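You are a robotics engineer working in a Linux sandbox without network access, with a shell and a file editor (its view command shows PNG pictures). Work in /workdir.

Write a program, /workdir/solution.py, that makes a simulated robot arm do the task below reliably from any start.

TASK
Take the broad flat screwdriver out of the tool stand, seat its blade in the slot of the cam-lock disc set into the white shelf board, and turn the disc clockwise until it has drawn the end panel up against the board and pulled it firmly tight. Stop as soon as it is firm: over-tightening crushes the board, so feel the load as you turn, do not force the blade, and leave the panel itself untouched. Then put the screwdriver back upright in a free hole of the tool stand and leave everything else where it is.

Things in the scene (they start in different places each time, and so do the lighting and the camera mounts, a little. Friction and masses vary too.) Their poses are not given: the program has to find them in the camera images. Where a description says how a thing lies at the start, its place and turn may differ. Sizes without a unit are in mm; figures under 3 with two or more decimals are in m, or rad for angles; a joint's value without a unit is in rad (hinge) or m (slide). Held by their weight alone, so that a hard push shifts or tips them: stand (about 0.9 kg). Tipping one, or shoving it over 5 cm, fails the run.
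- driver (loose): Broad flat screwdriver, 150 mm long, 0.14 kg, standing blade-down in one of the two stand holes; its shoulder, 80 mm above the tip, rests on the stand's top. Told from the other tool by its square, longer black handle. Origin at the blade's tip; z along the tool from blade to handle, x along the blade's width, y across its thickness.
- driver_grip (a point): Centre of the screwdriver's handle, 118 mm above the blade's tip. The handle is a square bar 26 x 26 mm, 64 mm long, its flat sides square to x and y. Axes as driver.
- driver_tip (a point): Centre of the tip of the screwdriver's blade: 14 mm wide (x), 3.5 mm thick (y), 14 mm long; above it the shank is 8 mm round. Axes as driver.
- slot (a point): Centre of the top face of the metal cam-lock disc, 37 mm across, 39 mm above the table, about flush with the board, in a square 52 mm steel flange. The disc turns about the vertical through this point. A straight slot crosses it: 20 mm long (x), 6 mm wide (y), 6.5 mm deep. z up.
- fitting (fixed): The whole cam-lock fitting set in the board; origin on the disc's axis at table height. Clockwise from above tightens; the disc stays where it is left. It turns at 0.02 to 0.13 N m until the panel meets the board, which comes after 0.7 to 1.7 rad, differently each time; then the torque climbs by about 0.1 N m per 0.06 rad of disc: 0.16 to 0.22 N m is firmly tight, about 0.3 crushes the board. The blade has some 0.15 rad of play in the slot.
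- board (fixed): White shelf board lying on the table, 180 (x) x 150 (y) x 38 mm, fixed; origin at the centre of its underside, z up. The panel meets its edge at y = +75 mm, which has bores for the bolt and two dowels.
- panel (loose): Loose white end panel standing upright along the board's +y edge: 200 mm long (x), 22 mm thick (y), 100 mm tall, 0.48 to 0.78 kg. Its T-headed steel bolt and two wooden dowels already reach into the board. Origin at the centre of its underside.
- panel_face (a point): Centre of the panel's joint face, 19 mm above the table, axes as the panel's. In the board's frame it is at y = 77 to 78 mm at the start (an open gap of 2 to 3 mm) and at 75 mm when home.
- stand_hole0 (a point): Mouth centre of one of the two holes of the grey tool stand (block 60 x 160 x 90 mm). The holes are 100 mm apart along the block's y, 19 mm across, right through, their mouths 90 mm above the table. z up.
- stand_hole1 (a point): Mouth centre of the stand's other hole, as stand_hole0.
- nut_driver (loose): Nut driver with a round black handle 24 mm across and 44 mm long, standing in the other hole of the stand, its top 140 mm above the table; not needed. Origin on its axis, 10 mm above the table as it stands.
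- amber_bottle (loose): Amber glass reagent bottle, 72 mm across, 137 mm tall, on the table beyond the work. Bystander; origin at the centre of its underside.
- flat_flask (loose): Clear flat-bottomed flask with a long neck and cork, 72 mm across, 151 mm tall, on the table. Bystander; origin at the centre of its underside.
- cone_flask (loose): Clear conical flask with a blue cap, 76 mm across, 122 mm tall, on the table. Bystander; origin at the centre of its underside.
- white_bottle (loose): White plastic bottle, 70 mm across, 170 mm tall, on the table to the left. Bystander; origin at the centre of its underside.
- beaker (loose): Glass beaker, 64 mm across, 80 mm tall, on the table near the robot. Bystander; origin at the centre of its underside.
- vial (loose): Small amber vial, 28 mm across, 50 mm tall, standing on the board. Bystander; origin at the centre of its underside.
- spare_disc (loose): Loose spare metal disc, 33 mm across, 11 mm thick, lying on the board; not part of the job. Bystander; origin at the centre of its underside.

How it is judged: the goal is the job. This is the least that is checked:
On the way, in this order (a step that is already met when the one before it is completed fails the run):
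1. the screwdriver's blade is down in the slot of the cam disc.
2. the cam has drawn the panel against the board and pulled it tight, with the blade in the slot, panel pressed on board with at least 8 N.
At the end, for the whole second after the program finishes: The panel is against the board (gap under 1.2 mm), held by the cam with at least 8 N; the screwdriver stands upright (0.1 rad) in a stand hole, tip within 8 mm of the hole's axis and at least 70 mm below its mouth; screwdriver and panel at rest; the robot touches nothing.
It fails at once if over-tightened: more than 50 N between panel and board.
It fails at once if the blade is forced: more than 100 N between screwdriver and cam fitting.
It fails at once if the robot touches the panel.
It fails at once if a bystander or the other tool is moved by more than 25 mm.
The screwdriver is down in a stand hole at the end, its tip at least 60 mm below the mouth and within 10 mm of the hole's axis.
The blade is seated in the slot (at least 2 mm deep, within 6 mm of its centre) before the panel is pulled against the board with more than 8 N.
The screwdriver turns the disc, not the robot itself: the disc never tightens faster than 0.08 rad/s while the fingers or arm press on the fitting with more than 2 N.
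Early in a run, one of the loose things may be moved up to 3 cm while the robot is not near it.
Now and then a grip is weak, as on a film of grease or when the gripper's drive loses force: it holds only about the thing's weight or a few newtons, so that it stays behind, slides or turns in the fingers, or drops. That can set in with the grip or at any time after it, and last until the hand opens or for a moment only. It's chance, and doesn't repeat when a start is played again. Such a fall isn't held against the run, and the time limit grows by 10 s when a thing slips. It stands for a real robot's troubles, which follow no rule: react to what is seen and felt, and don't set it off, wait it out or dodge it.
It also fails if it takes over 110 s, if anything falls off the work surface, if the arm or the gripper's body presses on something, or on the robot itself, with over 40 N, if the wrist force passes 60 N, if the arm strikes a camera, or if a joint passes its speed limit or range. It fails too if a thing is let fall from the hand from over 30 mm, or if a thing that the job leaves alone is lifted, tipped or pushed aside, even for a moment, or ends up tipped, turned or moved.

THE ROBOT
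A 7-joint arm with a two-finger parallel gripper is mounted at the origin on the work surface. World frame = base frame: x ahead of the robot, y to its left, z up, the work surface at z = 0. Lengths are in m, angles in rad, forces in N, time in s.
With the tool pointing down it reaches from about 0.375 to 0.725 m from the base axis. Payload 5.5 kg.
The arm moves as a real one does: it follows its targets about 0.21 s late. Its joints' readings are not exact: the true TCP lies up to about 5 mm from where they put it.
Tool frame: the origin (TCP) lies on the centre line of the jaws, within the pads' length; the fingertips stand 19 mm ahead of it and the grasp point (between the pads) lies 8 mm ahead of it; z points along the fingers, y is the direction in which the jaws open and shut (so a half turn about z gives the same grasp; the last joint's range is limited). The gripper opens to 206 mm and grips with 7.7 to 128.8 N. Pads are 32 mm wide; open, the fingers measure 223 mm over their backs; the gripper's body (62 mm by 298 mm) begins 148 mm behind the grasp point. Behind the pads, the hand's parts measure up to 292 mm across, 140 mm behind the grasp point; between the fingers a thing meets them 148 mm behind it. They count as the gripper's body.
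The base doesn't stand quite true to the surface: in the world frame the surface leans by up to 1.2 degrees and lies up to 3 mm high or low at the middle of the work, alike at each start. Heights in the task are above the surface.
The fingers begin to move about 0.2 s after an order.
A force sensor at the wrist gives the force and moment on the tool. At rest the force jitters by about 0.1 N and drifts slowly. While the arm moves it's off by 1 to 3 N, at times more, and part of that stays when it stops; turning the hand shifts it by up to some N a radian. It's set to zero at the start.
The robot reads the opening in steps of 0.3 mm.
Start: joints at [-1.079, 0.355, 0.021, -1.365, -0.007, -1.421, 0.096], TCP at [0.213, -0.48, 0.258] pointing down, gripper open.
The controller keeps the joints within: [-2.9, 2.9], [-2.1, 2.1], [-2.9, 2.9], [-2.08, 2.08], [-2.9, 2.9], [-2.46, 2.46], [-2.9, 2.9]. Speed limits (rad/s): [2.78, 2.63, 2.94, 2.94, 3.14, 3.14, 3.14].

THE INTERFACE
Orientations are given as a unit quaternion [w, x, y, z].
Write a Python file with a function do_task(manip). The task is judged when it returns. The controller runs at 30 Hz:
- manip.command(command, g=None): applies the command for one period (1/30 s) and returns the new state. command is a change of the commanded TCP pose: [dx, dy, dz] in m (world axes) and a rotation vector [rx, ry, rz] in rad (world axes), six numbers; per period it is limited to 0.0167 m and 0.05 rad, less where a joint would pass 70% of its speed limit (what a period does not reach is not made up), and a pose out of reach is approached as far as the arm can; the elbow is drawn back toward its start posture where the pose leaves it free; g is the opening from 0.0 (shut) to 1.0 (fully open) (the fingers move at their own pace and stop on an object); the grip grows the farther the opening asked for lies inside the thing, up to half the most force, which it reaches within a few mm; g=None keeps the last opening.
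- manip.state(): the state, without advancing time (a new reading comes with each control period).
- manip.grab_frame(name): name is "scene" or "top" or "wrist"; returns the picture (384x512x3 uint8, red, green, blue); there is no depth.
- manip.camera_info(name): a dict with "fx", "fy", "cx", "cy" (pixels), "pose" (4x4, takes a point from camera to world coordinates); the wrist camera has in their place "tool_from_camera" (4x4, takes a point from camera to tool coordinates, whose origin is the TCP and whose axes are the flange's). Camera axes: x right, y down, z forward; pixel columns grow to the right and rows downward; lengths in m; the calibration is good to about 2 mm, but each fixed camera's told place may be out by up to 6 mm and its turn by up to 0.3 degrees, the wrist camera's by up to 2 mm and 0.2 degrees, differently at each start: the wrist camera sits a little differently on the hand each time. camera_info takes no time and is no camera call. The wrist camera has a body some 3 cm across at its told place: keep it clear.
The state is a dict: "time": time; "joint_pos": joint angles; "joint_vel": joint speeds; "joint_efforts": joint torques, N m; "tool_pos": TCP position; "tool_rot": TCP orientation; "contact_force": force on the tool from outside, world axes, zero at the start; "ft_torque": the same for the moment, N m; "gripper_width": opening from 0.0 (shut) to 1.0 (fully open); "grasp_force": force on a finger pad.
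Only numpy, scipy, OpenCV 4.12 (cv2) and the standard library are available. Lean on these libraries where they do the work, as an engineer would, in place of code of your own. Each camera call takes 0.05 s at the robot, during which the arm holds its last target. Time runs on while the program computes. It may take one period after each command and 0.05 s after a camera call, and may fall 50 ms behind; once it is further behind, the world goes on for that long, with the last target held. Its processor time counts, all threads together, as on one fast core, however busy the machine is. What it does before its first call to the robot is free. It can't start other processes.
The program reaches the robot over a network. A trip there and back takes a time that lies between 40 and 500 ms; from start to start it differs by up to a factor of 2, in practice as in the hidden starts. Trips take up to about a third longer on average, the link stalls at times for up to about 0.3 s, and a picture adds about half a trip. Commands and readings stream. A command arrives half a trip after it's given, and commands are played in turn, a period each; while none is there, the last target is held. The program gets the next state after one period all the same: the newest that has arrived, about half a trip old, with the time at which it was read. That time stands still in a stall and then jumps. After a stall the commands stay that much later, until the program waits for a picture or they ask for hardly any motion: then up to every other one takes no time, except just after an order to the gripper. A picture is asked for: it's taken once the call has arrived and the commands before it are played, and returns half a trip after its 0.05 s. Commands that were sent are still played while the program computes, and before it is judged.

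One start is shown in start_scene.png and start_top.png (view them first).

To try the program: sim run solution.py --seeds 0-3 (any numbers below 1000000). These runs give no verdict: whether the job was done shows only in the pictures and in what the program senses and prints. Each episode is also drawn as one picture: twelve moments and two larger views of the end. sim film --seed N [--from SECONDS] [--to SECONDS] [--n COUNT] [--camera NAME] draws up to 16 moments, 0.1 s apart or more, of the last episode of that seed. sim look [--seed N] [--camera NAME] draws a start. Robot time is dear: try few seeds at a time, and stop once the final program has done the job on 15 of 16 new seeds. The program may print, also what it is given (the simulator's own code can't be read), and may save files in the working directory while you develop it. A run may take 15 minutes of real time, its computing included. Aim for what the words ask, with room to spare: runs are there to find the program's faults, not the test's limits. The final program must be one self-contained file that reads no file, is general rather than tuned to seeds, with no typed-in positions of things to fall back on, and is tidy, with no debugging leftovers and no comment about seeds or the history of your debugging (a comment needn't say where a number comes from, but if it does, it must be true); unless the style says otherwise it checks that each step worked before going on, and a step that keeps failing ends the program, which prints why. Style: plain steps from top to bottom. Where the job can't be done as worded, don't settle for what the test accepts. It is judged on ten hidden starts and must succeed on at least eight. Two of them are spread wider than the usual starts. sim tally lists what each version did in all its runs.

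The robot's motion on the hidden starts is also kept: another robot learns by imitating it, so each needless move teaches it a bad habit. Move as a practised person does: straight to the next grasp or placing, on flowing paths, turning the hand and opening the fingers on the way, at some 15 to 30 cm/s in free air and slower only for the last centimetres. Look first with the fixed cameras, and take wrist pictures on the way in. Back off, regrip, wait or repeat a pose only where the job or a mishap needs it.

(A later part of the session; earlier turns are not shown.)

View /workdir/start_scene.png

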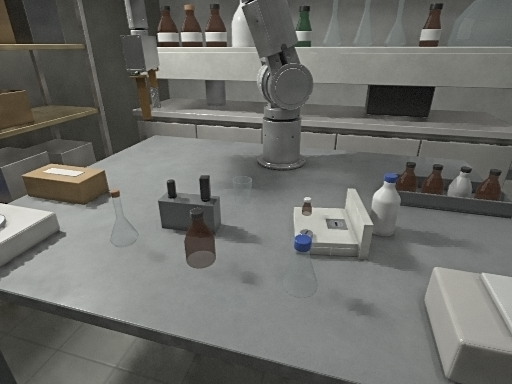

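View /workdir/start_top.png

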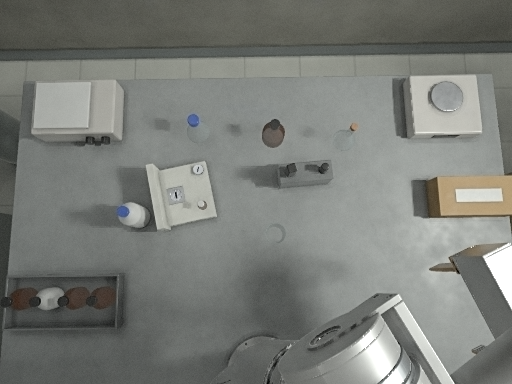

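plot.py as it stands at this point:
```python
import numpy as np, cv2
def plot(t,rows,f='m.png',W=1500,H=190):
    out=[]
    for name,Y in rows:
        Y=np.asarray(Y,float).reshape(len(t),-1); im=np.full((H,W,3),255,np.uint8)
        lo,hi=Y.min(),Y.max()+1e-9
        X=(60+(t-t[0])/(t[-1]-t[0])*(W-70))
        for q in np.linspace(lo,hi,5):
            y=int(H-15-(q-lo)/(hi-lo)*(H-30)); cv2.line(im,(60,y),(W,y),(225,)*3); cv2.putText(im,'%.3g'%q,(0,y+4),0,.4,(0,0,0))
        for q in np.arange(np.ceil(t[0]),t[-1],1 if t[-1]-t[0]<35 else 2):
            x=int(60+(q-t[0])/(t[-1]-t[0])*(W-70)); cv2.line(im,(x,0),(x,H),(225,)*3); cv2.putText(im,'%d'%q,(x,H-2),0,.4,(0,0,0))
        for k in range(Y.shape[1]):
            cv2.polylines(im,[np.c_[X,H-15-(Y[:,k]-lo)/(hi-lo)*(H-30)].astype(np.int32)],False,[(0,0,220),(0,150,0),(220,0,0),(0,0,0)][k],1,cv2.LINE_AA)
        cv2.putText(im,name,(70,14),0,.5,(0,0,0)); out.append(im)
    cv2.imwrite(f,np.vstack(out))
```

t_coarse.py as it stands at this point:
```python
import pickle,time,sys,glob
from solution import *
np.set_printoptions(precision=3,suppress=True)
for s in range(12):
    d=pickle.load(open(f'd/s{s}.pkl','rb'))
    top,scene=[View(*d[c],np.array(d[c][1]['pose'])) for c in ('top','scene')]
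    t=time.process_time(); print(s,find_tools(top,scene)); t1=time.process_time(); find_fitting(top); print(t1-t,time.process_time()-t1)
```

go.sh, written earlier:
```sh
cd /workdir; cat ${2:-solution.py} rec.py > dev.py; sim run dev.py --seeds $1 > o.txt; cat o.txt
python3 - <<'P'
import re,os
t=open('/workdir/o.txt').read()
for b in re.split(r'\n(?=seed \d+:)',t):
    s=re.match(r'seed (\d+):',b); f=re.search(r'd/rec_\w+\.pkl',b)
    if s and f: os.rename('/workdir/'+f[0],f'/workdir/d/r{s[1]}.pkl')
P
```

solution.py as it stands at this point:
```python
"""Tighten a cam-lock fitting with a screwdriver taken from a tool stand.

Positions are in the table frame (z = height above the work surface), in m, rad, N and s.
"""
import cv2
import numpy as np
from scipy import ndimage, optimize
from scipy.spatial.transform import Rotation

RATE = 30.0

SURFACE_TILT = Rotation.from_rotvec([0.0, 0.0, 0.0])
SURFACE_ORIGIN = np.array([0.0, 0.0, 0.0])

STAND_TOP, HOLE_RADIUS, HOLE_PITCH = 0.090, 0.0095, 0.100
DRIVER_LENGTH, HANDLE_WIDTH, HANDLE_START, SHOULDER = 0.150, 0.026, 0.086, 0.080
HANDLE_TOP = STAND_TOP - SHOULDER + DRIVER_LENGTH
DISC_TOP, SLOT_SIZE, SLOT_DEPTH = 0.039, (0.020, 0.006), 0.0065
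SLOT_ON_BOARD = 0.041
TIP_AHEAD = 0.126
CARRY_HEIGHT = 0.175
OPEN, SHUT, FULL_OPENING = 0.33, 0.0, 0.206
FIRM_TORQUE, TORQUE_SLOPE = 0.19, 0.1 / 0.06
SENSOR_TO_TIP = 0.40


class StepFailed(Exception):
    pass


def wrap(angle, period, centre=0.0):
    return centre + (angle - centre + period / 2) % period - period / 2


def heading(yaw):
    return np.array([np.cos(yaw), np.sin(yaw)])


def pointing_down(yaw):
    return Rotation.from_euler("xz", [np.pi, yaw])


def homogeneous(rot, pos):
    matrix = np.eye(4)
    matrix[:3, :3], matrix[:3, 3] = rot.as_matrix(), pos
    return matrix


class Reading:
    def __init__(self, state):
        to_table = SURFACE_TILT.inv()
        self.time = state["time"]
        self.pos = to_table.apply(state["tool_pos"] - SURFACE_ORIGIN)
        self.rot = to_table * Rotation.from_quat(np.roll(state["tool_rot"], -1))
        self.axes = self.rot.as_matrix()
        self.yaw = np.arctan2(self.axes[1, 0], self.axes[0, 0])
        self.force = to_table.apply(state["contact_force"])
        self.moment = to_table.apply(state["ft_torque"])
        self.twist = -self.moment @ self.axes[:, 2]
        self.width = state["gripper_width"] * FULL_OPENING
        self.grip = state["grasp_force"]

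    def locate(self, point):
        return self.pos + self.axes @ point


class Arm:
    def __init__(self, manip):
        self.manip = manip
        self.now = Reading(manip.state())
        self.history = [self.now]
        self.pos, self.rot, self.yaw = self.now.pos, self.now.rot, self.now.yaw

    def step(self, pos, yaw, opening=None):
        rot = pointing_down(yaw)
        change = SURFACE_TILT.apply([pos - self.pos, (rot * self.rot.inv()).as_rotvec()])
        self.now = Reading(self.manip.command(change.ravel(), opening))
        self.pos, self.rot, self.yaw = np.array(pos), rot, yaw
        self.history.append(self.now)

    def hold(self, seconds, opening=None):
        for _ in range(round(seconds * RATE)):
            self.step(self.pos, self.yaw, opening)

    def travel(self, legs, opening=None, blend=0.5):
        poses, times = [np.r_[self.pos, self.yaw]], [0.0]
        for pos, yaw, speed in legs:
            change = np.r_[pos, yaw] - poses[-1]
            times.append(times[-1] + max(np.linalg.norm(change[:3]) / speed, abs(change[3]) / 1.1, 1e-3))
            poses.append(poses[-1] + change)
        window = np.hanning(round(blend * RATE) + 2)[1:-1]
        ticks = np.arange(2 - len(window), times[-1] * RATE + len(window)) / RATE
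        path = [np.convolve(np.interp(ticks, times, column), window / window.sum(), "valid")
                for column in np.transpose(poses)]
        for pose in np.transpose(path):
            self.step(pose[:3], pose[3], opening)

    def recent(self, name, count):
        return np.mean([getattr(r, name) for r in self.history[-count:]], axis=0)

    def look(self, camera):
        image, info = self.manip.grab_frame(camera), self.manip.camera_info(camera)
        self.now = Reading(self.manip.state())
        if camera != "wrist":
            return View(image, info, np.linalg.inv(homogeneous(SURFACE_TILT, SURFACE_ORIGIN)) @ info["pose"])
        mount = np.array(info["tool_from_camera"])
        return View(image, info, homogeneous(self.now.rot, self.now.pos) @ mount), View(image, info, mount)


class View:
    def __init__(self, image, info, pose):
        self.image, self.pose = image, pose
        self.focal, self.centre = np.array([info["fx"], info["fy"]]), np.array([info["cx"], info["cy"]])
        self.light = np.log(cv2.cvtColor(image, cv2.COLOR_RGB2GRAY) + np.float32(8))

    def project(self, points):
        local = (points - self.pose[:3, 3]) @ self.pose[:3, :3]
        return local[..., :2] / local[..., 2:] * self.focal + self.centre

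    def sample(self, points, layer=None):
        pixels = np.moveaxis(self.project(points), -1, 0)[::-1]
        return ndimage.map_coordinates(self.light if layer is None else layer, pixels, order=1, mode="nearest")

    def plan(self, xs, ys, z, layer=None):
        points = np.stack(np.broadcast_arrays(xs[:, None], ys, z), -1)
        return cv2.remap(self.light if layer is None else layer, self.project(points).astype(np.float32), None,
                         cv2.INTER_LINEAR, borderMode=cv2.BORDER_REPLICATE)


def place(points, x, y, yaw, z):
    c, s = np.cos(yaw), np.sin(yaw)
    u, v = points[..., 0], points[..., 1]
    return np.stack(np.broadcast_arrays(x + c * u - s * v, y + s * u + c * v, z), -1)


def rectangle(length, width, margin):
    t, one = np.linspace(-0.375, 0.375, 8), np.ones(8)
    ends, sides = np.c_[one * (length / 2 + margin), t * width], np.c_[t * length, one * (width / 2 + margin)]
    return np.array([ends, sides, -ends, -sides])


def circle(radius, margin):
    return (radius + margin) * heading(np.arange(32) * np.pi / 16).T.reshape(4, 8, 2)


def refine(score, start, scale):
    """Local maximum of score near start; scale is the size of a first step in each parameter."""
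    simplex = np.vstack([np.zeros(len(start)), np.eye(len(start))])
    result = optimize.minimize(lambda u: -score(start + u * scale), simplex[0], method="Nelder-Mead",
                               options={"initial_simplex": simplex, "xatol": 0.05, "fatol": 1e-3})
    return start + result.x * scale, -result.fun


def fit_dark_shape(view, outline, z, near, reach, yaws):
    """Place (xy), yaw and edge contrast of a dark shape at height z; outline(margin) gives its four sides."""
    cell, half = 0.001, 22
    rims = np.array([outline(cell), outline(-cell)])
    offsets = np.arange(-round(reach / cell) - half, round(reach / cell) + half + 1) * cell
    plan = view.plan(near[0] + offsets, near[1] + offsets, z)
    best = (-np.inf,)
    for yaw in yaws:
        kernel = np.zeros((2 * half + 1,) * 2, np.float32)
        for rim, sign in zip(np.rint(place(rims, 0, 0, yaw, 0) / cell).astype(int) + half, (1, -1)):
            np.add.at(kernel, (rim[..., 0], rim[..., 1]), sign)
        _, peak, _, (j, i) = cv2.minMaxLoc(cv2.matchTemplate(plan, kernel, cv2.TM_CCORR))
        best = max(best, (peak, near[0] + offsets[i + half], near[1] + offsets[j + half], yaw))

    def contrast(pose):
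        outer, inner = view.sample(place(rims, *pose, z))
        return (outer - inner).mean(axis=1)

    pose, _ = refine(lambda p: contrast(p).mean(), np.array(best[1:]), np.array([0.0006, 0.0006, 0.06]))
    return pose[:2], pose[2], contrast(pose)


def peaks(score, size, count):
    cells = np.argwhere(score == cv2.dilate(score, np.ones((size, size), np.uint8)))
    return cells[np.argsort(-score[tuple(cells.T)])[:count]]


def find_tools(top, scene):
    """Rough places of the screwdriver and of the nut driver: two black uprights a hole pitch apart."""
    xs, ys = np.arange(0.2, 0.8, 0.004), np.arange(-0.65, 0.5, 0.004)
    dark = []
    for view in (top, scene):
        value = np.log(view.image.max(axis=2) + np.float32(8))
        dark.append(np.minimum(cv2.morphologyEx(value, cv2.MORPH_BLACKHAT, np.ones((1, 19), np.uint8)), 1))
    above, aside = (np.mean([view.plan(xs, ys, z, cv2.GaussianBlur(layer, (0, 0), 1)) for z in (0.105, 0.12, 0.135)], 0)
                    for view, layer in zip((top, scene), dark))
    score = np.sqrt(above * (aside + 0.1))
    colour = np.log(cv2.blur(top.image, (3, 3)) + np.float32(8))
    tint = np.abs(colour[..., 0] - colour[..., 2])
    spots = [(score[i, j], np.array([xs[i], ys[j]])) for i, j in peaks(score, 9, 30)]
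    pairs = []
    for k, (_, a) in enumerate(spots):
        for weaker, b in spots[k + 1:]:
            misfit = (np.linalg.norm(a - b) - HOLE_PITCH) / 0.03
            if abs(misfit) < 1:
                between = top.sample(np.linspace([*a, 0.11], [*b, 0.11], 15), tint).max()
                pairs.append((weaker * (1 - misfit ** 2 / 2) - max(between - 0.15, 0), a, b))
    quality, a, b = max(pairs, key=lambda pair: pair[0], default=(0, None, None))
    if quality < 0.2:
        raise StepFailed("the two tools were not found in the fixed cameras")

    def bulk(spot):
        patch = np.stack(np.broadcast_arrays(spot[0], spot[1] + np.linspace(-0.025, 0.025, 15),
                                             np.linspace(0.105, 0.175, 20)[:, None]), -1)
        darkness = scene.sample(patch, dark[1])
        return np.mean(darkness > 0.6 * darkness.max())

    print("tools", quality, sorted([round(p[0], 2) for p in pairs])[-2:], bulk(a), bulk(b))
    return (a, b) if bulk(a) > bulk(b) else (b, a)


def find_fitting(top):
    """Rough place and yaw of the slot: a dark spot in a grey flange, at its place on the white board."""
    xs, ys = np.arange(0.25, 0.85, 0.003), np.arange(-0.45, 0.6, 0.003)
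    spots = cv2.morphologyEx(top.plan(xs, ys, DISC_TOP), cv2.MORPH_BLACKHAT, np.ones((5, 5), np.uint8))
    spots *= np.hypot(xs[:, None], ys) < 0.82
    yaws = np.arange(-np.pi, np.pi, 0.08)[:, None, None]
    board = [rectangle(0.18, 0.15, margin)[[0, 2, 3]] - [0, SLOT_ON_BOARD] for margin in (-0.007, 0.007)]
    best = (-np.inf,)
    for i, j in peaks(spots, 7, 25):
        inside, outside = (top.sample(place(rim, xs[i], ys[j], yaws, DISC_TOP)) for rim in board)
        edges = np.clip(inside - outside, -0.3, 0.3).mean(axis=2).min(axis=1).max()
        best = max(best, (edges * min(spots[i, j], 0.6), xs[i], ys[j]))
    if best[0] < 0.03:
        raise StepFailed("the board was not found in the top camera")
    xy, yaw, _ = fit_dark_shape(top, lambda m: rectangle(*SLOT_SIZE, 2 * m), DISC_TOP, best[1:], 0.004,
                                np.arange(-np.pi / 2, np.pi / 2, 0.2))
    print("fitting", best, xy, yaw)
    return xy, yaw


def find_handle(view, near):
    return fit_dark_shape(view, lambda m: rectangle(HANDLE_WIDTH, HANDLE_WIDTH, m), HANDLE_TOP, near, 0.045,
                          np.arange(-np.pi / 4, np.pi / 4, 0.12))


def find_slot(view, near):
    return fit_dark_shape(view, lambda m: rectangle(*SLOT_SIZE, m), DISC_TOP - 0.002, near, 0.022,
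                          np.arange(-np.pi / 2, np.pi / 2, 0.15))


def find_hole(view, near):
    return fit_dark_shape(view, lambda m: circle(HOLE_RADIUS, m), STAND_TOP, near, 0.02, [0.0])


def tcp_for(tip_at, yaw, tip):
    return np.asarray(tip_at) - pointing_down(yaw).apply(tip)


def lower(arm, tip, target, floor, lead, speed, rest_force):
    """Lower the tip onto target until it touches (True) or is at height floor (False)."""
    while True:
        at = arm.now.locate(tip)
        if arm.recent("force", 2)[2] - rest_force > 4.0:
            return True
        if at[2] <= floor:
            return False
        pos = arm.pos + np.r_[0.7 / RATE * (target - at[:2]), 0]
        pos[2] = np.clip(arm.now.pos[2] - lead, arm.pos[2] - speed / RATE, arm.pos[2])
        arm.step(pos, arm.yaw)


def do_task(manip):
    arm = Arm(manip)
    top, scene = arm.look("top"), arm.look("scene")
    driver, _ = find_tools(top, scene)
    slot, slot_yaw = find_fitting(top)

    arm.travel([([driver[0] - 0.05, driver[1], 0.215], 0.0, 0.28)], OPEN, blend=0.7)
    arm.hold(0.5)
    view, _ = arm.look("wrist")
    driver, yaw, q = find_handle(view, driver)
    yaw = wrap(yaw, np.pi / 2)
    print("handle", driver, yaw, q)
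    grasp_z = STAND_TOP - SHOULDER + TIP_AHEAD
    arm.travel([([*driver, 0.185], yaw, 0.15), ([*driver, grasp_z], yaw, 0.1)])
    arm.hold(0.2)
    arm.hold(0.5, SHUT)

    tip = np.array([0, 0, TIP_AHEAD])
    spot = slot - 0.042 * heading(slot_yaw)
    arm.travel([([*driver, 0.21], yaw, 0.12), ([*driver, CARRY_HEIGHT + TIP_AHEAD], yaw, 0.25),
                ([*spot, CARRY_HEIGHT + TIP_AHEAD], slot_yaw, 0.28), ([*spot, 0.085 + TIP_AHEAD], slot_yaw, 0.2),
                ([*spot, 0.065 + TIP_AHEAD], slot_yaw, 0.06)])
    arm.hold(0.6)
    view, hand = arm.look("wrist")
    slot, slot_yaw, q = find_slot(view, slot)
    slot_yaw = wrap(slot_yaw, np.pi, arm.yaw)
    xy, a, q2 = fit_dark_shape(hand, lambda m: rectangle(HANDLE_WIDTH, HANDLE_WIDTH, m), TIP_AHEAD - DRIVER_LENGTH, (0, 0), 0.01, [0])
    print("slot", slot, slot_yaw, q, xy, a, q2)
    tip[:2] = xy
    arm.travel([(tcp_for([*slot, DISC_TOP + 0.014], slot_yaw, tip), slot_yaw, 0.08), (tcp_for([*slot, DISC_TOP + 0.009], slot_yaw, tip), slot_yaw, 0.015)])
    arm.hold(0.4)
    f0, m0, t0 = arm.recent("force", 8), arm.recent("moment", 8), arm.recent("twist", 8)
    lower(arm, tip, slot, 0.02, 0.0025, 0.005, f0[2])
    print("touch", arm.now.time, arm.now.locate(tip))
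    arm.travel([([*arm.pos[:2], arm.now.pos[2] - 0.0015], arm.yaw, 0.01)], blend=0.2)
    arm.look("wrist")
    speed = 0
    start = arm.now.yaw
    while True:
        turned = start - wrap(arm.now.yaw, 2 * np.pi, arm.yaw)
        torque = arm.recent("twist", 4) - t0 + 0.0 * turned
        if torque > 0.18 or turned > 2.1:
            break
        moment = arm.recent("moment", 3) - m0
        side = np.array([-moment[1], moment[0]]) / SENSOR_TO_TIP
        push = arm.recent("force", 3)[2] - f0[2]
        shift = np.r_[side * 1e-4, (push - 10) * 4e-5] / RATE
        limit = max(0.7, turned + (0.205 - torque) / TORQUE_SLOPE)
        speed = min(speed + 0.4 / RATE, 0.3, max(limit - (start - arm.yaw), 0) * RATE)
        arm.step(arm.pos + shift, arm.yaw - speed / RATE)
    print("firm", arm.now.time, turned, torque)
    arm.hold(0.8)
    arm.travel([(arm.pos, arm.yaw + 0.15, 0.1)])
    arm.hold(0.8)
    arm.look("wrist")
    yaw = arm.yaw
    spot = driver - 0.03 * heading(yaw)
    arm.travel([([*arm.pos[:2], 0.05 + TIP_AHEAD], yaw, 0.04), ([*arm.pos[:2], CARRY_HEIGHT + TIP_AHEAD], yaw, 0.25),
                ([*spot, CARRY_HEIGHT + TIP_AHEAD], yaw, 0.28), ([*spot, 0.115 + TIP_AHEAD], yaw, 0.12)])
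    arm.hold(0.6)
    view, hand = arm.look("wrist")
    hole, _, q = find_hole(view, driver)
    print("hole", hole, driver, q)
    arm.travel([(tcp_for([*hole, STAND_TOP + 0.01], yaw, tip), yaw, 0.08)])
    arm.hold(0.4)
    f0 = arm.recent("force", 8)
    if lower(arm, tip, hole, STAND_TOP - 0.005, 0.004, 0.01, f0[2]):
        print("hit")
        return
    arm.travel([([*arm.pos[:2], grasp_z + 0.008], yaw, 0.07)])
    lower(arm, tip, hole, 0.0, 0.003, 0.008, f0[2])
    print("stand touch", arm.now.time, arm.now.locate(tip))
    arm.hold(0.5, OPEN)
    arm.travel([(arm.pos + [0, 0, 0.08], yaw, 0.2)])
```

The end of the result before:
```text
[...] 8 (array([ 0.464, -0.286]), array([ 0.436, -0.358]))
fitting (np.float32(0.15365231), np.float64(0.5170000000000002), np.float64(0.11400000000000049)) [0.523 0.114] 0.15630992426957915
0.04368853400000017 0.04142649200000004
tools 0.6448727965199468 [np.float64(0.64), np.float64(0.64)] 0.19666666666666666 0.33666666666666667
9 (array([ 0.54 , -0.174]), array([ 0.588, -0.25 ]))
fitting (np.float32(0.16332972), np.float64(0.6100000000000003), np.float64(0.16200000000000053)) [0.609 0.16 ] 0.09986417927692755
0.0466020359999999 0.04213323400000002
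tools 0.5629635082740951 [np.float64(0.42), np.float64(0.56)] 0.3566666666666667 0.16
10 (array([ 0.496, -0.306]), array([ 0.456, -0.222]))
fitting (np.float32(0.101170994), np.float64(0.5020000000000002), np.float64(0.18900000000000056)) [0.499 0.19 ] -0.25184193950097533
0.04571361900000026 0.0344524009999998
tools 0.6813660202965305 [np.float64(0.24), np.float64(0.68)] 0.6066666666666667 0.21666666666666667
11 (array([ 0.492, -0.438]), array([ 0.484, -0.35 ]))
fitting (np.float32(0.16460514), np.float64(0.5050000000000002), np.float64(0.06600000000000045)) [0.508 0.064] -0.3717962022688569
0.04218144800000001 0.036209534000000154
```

```bash
cd /workdir; bash go.sh 3-4; cat > pl.py <<'E'
import sys,pickle
from solution import *
from plot import plot
def load(seed):
    s0,log,pics=pickle.load(open(f'd/r{seed}.pkl','rb'))
    r0=Reading(s0); R=[Reading(l[2]) for l in log]
    C=SURFACE_TILT.inv().apply(np.array([l[0] for l in log]).reshape(-1,3)).reshape(-1,6)
    cp=r0.pos+np.cumsum(C[:,:3],0); cy=r0.yaw+np.cumsum(C[:,5])
    return R,cp,cy,pics
def views(p):
    c,im,info,s,_=p; r=Reading(s)
    if c!='wrist': return View(im,info,np.linalg.inv(homogeneous(SURFACE_TILT,SURFACE_ORIGIN))@info['pose'])
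    m=np.array(info['tool_from_camera']); return View(im,info,homogeneous(r.rot,r.pos)@m),View(im,info,m)
if __name__=='__main__':
    R,cp,cy,pics=load(sys.argv[1]); g=lambda k:np.array([getattr(r,k) for r in R]); t=g('time')
    k=(t>float(sys.argv[2]))&(t<float(sys.argv[3]))
    tip=g('pos')+g('axes')[:,:,2]*.126; z=np.c_[cp[:,2],g('pos')[:,2]][k]*1e3
    near=lambda a:(a[k]-np.median(a[k],0)).clip(-.008,.008)*1e3
    plot(t[k],[('F',g('force')[k]),('twist',g('twist')[k]),('Mxy/0.4',g('moment')[k,:2]/.4),('z',z.clip(0,z.min()+float(sys.argv[4]) if len(sys.argv)>4 else 999)),('tip xy',near(tip[:,:2])),('yaw',np.c_[cy,np.unwrap(g('yaw'))][k]),('w,grip',np.c_[g('width')*1e3,g('grip')][k])])
E
python3 pl.py 4 11 38 15; cp m.png m2.png; python3 pl.py 3 11 38 15
```

View /workdir/m.png

View /workdir/m2.png

```text
seed 3: ran (48.07 s, 0.07 s of it while the program computed)
  peaks (forces smoothed over 0.04 s; joint_speed as a share of its limit): {'wrist_N': 38.84, 'joint_speed': 0.22}
  printed:
    tools 0.7071065440248783 [np.float64(0.31), np.float64(0.71)] 0.42333333333333334 0.15333333333333332
    fitting (np.float32(0.14367603), np.float64(0.5740000000000003), np.float64(0.1320000000000005)) [0.5684 0.13  ] 0.03432184610929615
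    handle [ 0.3893 -0.3297] 0.001022292496579702 [0.7631 0.4728 0.535  0.5221]
    slot [0.5694 0.1362] 0.03341061151884683 [1.5018 1.2935 1.0659 1.5035] [ 0.0021 -0.0012] -0.004455458383305527 [0.3534 1.2335 0.8433 0.6664]
    touch 16.8833 [0.5694 0.1362 0.036 ]
    firm 29.05 1.4986787300074336 0.1825128021329923
    hole [ 0.3931 -0.3291] [ 0.3893 -0.3297] [0.3893 0.55   0.8618 0.9574]
    stand touch 45.0917 [ 0.3931 -0.3291  0.0094]
    d/rec_617d40.pkl
seed 4: ran (51.13 s, 0.05 s of it while the program computed)
  peaks (forces smoothed over 0.04 s; joint_speed as a share of its limit): {'wrist_N': 38.08, 'joint_speed': 0.37}
  printed:
    tools 0.7341149009306028 [np.float64(0.24), np.float64(0.73)] 0.26 0.42
    fitting (np.float32(0.09330672), np.float64(0.6730000000000004), np.float64(0.06300000000000044)) [0.6754 0.0625] -0.30137943792003674
    handle [ 0.5205 -0.1558] 0.3746959146537254 [0.4579 0.4108 0.2495 0.5342]
    slot [0.6799 0.0619] -0.31528571488684554 [0.7385 0.9478 1.0504 1.1186] [ 0.0005 -0.0009] 0.04779862205448054 [0.398  0.3553 0.4532 0.4821]
    touch 18.1833 [0.6802 0.0614 0.0358]
    firm 31.0667 1.4498171743569725 0.18249337884394415
    hole [ 0.5228 -0.1563] [ 0.5205 -0.1558] [0.4214 0.4698 0.3875 0.5581]
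    stand touch 47.95 [ 0.5228 -0.1563  0.0101]
    d/rec_8bab0a.pkl
seed 3 drawn, picture: /workdir/pics/film_19_3.png
seed 4 drawn, picture: /workdir/pics/film_19_4.png
2 run
```

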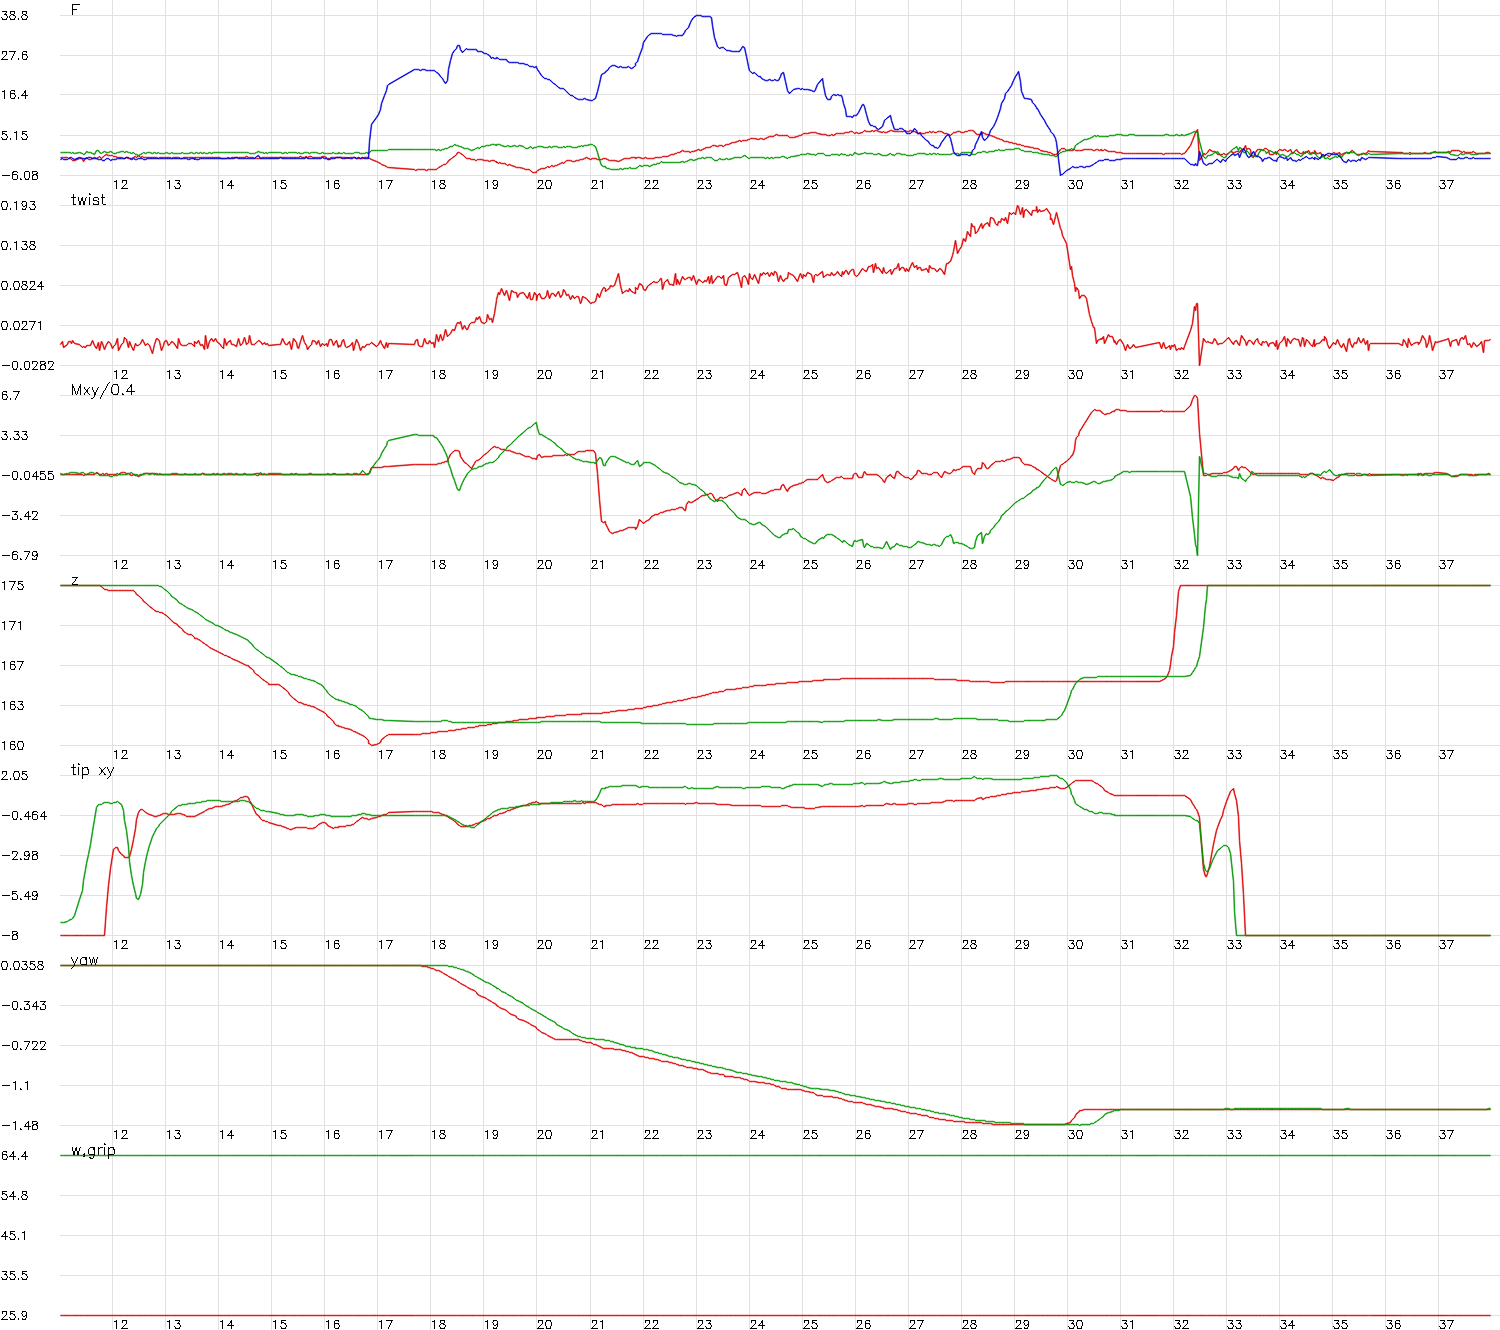

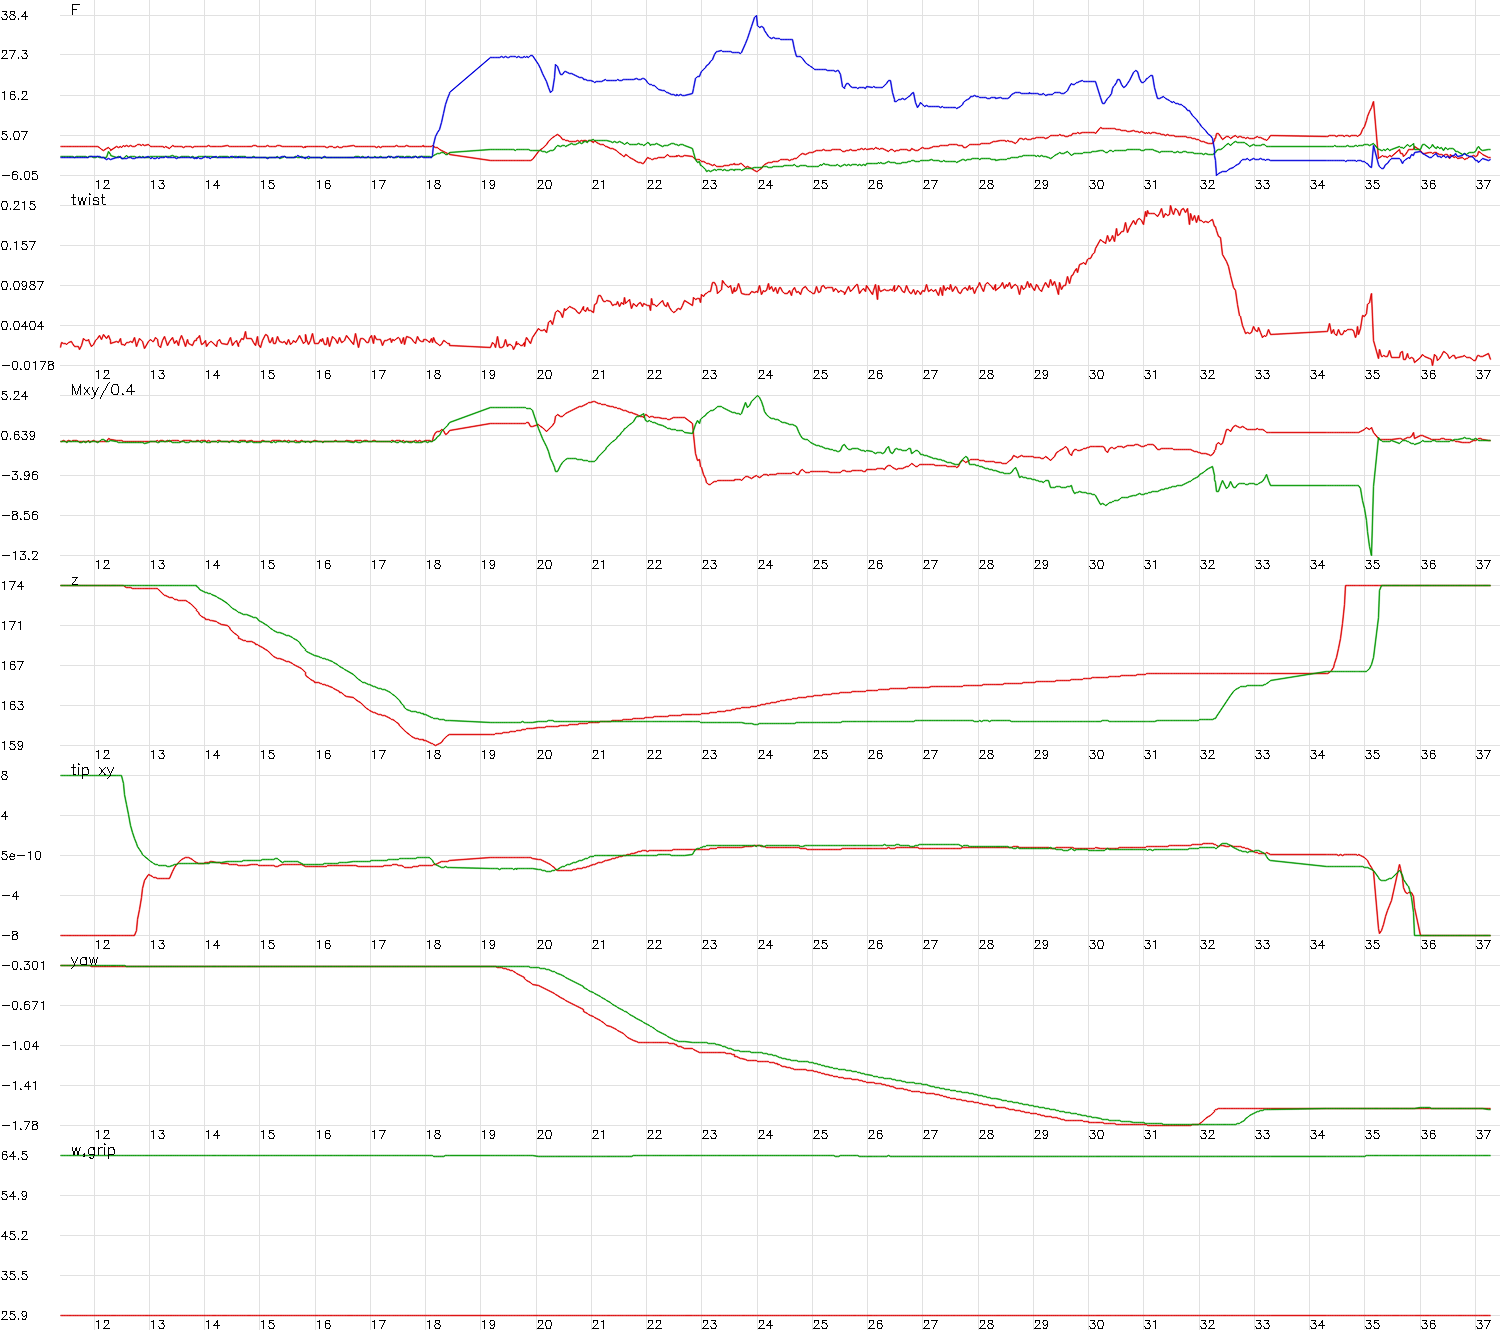

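```bash
cd /workdir; python3 - <<'E'
from pl import *
s0,log,pics=pickle.load(open('d/r3.pkl','rb'))
g=lambda k:np.array([l[2][k] for l in log]); t=g('time'); k=(t>13)&(t<32)
q=g('joint_pos')[k]; q-=q[0]; e=g('joint_efforts')[k]; e-=e[0]
plot(t[k],[('Fz',g('contact_force')[k]),('j2 j4 j6',q[:,[1,3,5]]*1e3),('j1 j3 j5',q[:,[0,2,4]]*1e3),('e2 e4 e6',e[:,[1,3,5]]),('e1 e3 e5',e[:,[0,2,4]]),('e7',e[:,6])])
E
```

View /workdir/m.png

View /workdir/pics/film_19_3.png

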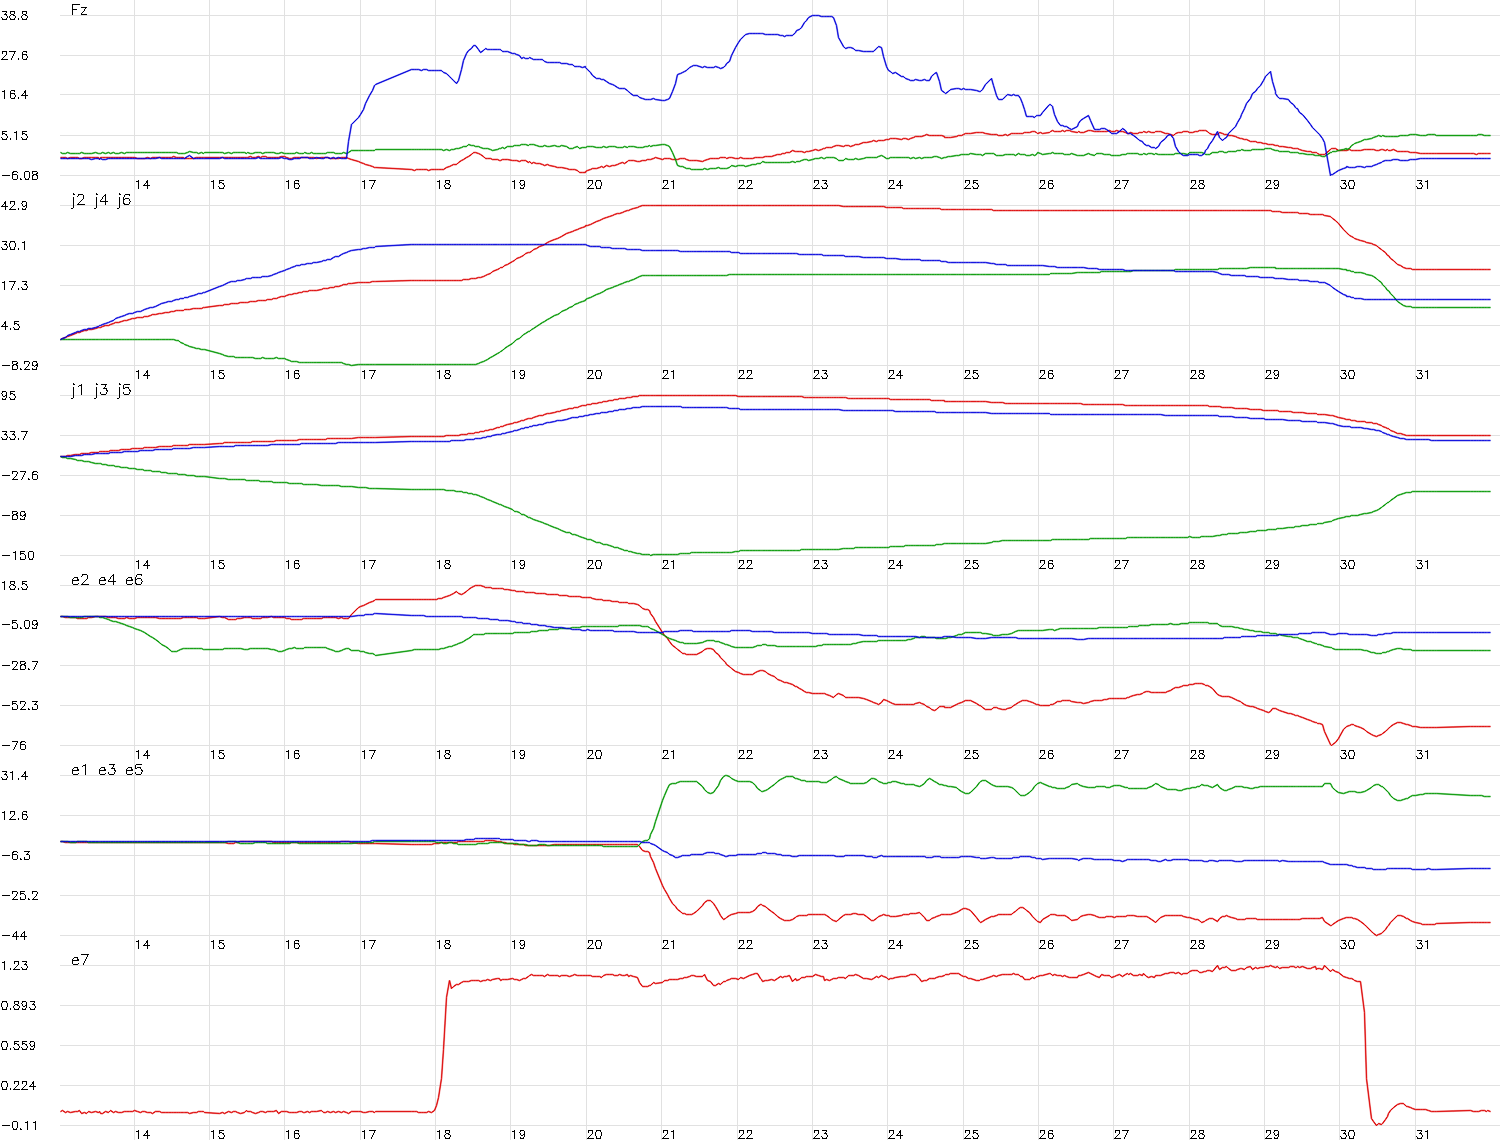

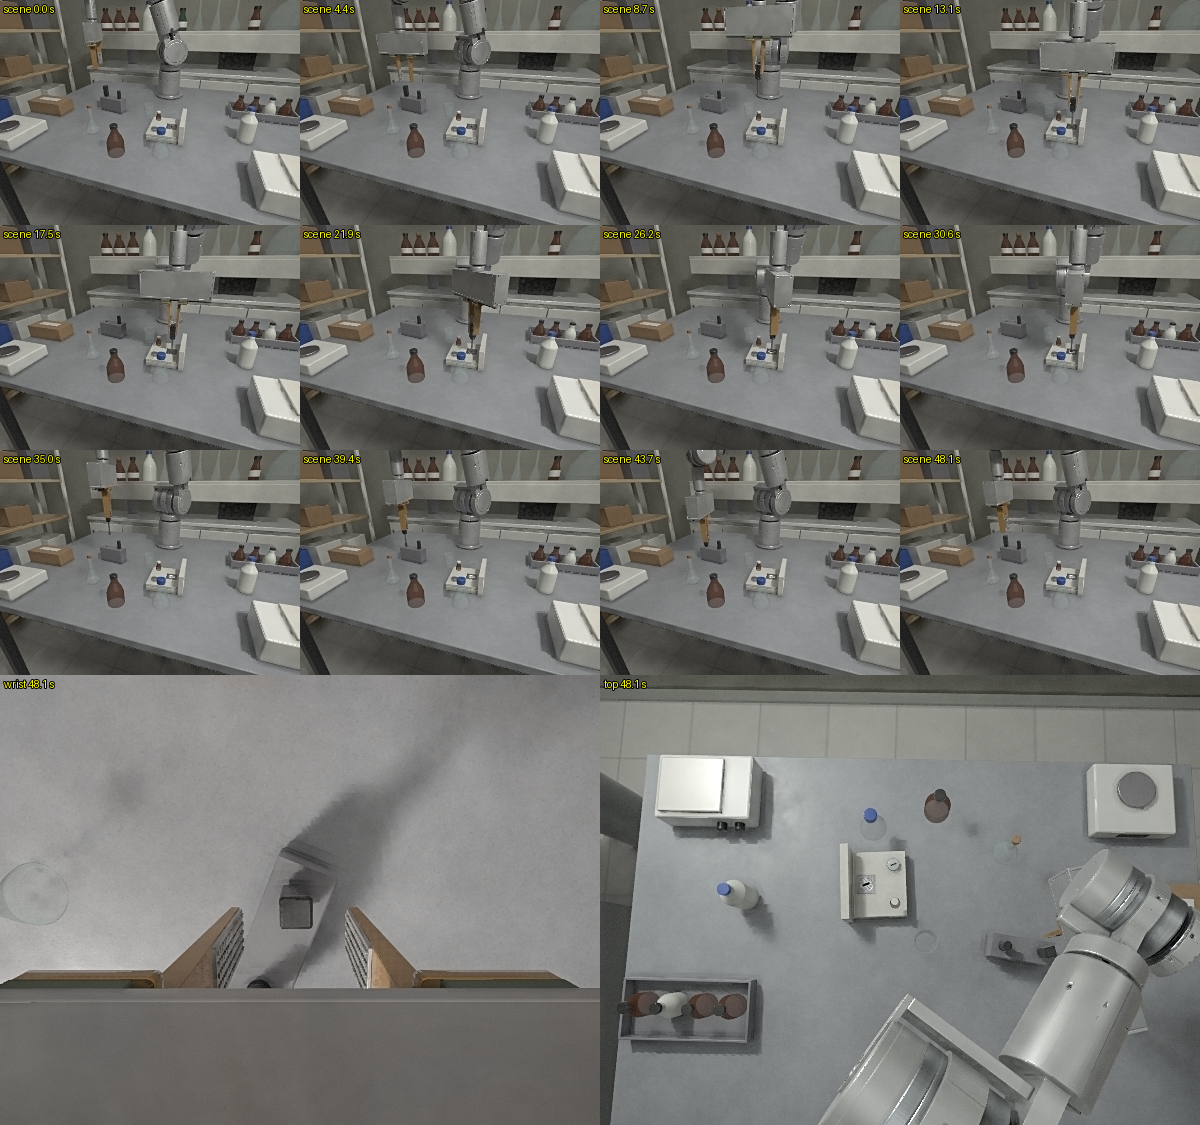

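```bash
cd /workdir; cat > t2.py <<'E'
import pickle
from solution import *
ims=[]
for s,c in [(0,(.45,-.34)),(2,(.43,-.32)),(8,(.45,-.32)),(9,(.56,-.21)),(10,(.48,-.26))]:
    d=pickle.load(open(f'd/s{s}.pkl','rb'))
    top,scene=[View(*d[c],np.array(d[c][1]['pose'])) for c in ('top','scene')]
    row=[]
    a,b=find_tools(top,scene)
    for v in (top,scene):
        u=v.project(np.array([*c,.1])).astype(int)
        value = np.log(v.image.max(axis=2) + np.float32(8))
        dk=np.minimum(cv2.morphologyEx(value, cv2.MORPH_BLACKHAT, np.ones((1, 19), np.uint8)), 1)
        for im in (v.image,np.dstack([(dk*255).astype(np.uint8)]*3)):
            im=cv2.resize(im[u[1]-32:u[1]+32,u[0]-48:u[0]+48],None,fx=4,fy=4,interpolation=cv2.INTER_CUBIC)
            for p,col in ((a,(255,0,0)),(b,(0,255,0))):
                q=((v.project(np.array([[*p,.09],[*p,.16]]))-u+[48.5,32.5])*4).astype(int); cv2.line(im,q[0],q[1],col)
            row.append(im)
    ims.append(np.hstack(row))
cv2.imwrite('m.png',np.vstack(ims)[...,::-1])
E
python3 t2.py
```

View /workdir/m.png

```text
tools 0.3448041556392298 [np.float64(0.27), np.float64(0.34)] 0.22333333333333333 0.37333333333333335
tools 0.5203244812416853 [np.float64(0.36), np.float64(0.52)] 0.3466666666666667 0.16
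tools 0.5113389029569789 [np.float64(0.37), np.float64(0.51)] 0.18666666666666668 0.44
tools 0.6448727965199468 [np.float64(0.64), np.float64(0.64)] 0.19666666666666666 0.33666666666666667
tools 0.5629635082740951 [np.float64(0.42), np.float64(0.56)] 0.3566666666666667 0.16
```

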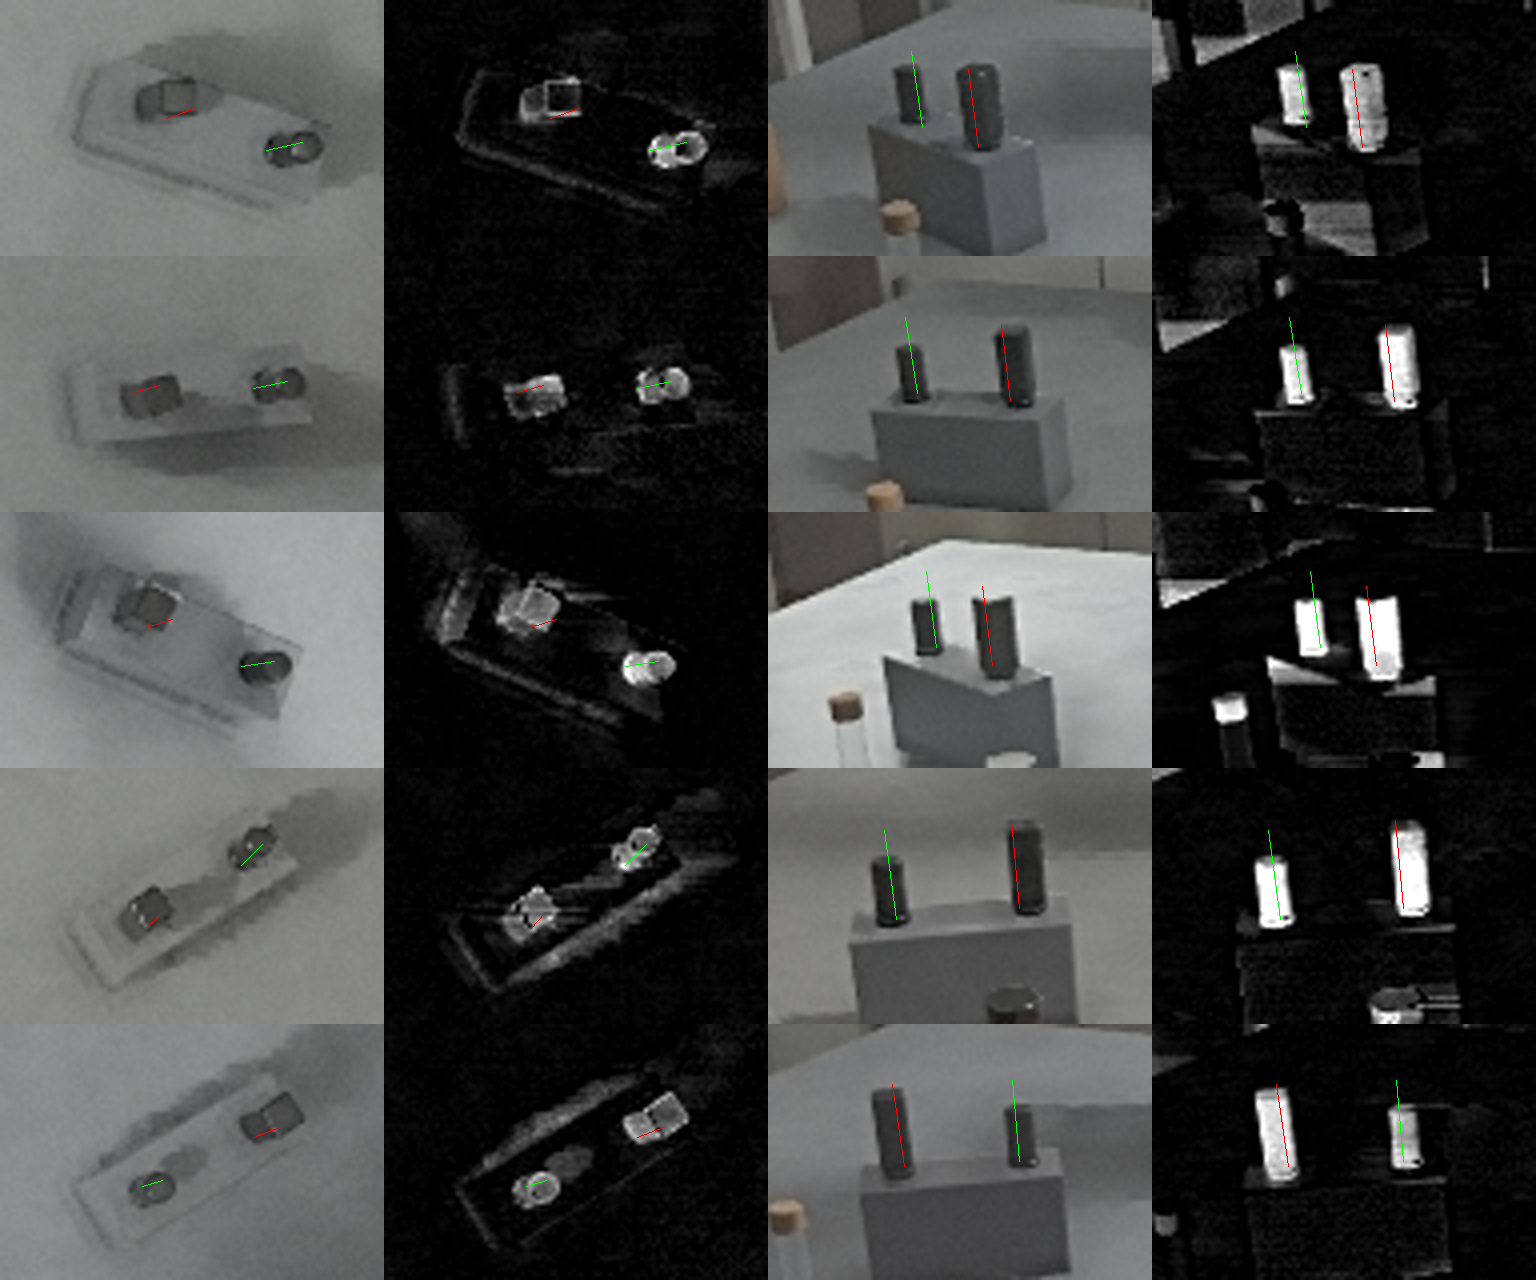

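```bash
cd /workdir; python3 - <<'E'
s=open('solution.py').read()
s=s.replace('''cv2.GaussianBlur(layer, (0, 0), 1)) for z in (0.105, 0.12, 0.135)], 0)
                    for view, layer in zip((top, scene), dark))''','''cv2.GaussianBlur(layer, (0, 0), 2)) for z in (0.105, 0.12, 0.135)], 0)
                    for view, layer in zip((top, scene), dark))''')
s=s.replace('''sorted([round(p[0], 2) for p in pairs])[-2:]''','''sorted(pairs,key=lambda p:p[0])[-2], np.linalg.norm(a-b)''')
open('solution.py','w').write(s)
E
python3 t_coarse.py | grep -A1 tools | grep -v '^--' | sed 's/np.float64//g;s/array//g'
```

```text
tools 0.3392603890915076 ((0.28298664569854765), ([0.2  , 0.394]), ([0.288, 0.394])) 0.08352245207128448 0.23 0.3566666666666667
0 (([ 0.46 , -0.318]), ([ 0.436, -0.398]))
tools 0.5911787152290344 ((0.2743065462492935), ([0.56 , 0.402]), ([0.548, 0.302])) 0.10000000000000007 0.46 0.34
1 (([ 0.476, -0.342]), ([ 0.504, -0.438]))
tools 0.4755881013038778 ((0.2918851612850626), ([0.444, 0.046]), ([0.532, 0.014])) 0.09208691546577079 0.33666666666666667 0.15
2 (([ 0.428, -0.278]), ([ 0.432, -0.37 ]))
tools 0.6159786036194399 ((0.26552462059303805), ([0.716, 0.402]), ([0.7  , 0.498])) 0.10071742649611345 0.44 0.17
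3 (([ 0.392, -0.334]), ([ 0.404, -0.234]))
tools 0.6617672175696697 ((0.20941044390201569), ([0.668, 0.038]), ([0.728, 0.118])) 0.09633275663033844 0.4266666666666667 0.26
4 (([ 0.52 , -0.154]), ([ 0.528, -0.25 ]))
tools 0.5661071382759445 ((0.2732592909865913), ([0.204, 0.394]), ([0.288, 0.394])) 0.09838699100999083 0.49666666666666665 0.19666666666666666
5 (([ 0.548, -0.334]), ([ 0.592, -0.246]))
tools 0.6063366532325745 ((0.17903696529644983), ([0.252, 0.394]), ([0.308, 0.47 ])) 0.10000000000000009 0.4166666666666667 0.2
6 (([ 0.528, -0.326]), ([ 0.5 , -0.23]))
tools 0.6804991099899187 ((0.24337251044212932), ([0.628, 0.15 ]), ([0.532, 0.17 ])) 0.10283968105745961 0.49 0.23666666666666666
7 (([ 0.492, -0.306]), ([ 0.516, -0.206]))
tools 0.6620662042539245 ((0.2709776055852582), ([ 0.472, -0.274]), ([ 0.4  , -0.326])) 0.0950789145920378 0.45666666666666667 0.18
8 (([ 0.472, -0.274]), ([ 0.436, -0.362]))
tools 0.6058691990420281 ((0.4997300719396009), ([ 0.592, -0.25 ]), ([ 0.512, -0.182])) 0.09879271228182784 0.20666666666666667 0.3233333333333333
9 (([ 0.54 , -0.166]), ([ 0.592, -0.25 ]))
tools 0.4843304981068058 ((0.3334427849781174), ([ 0.5  , -0.306]), ([ 0.484, -0.206])) 0.09482615672903764 0.36333333333333334 0.16
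10 (([ 0.5  , -0.306]), ([ 0.456, -0.222]))
tools 0.6435997637905675 ((0.19272354850434806), ([ 0.564, -0.026]), ([0.5  , 0.058])) 0.0960832971957146 0.5933333333333334 0.20666666666666667
11 (([ 0.488, -0.442]), ([ 0.484, -0.346]))
```

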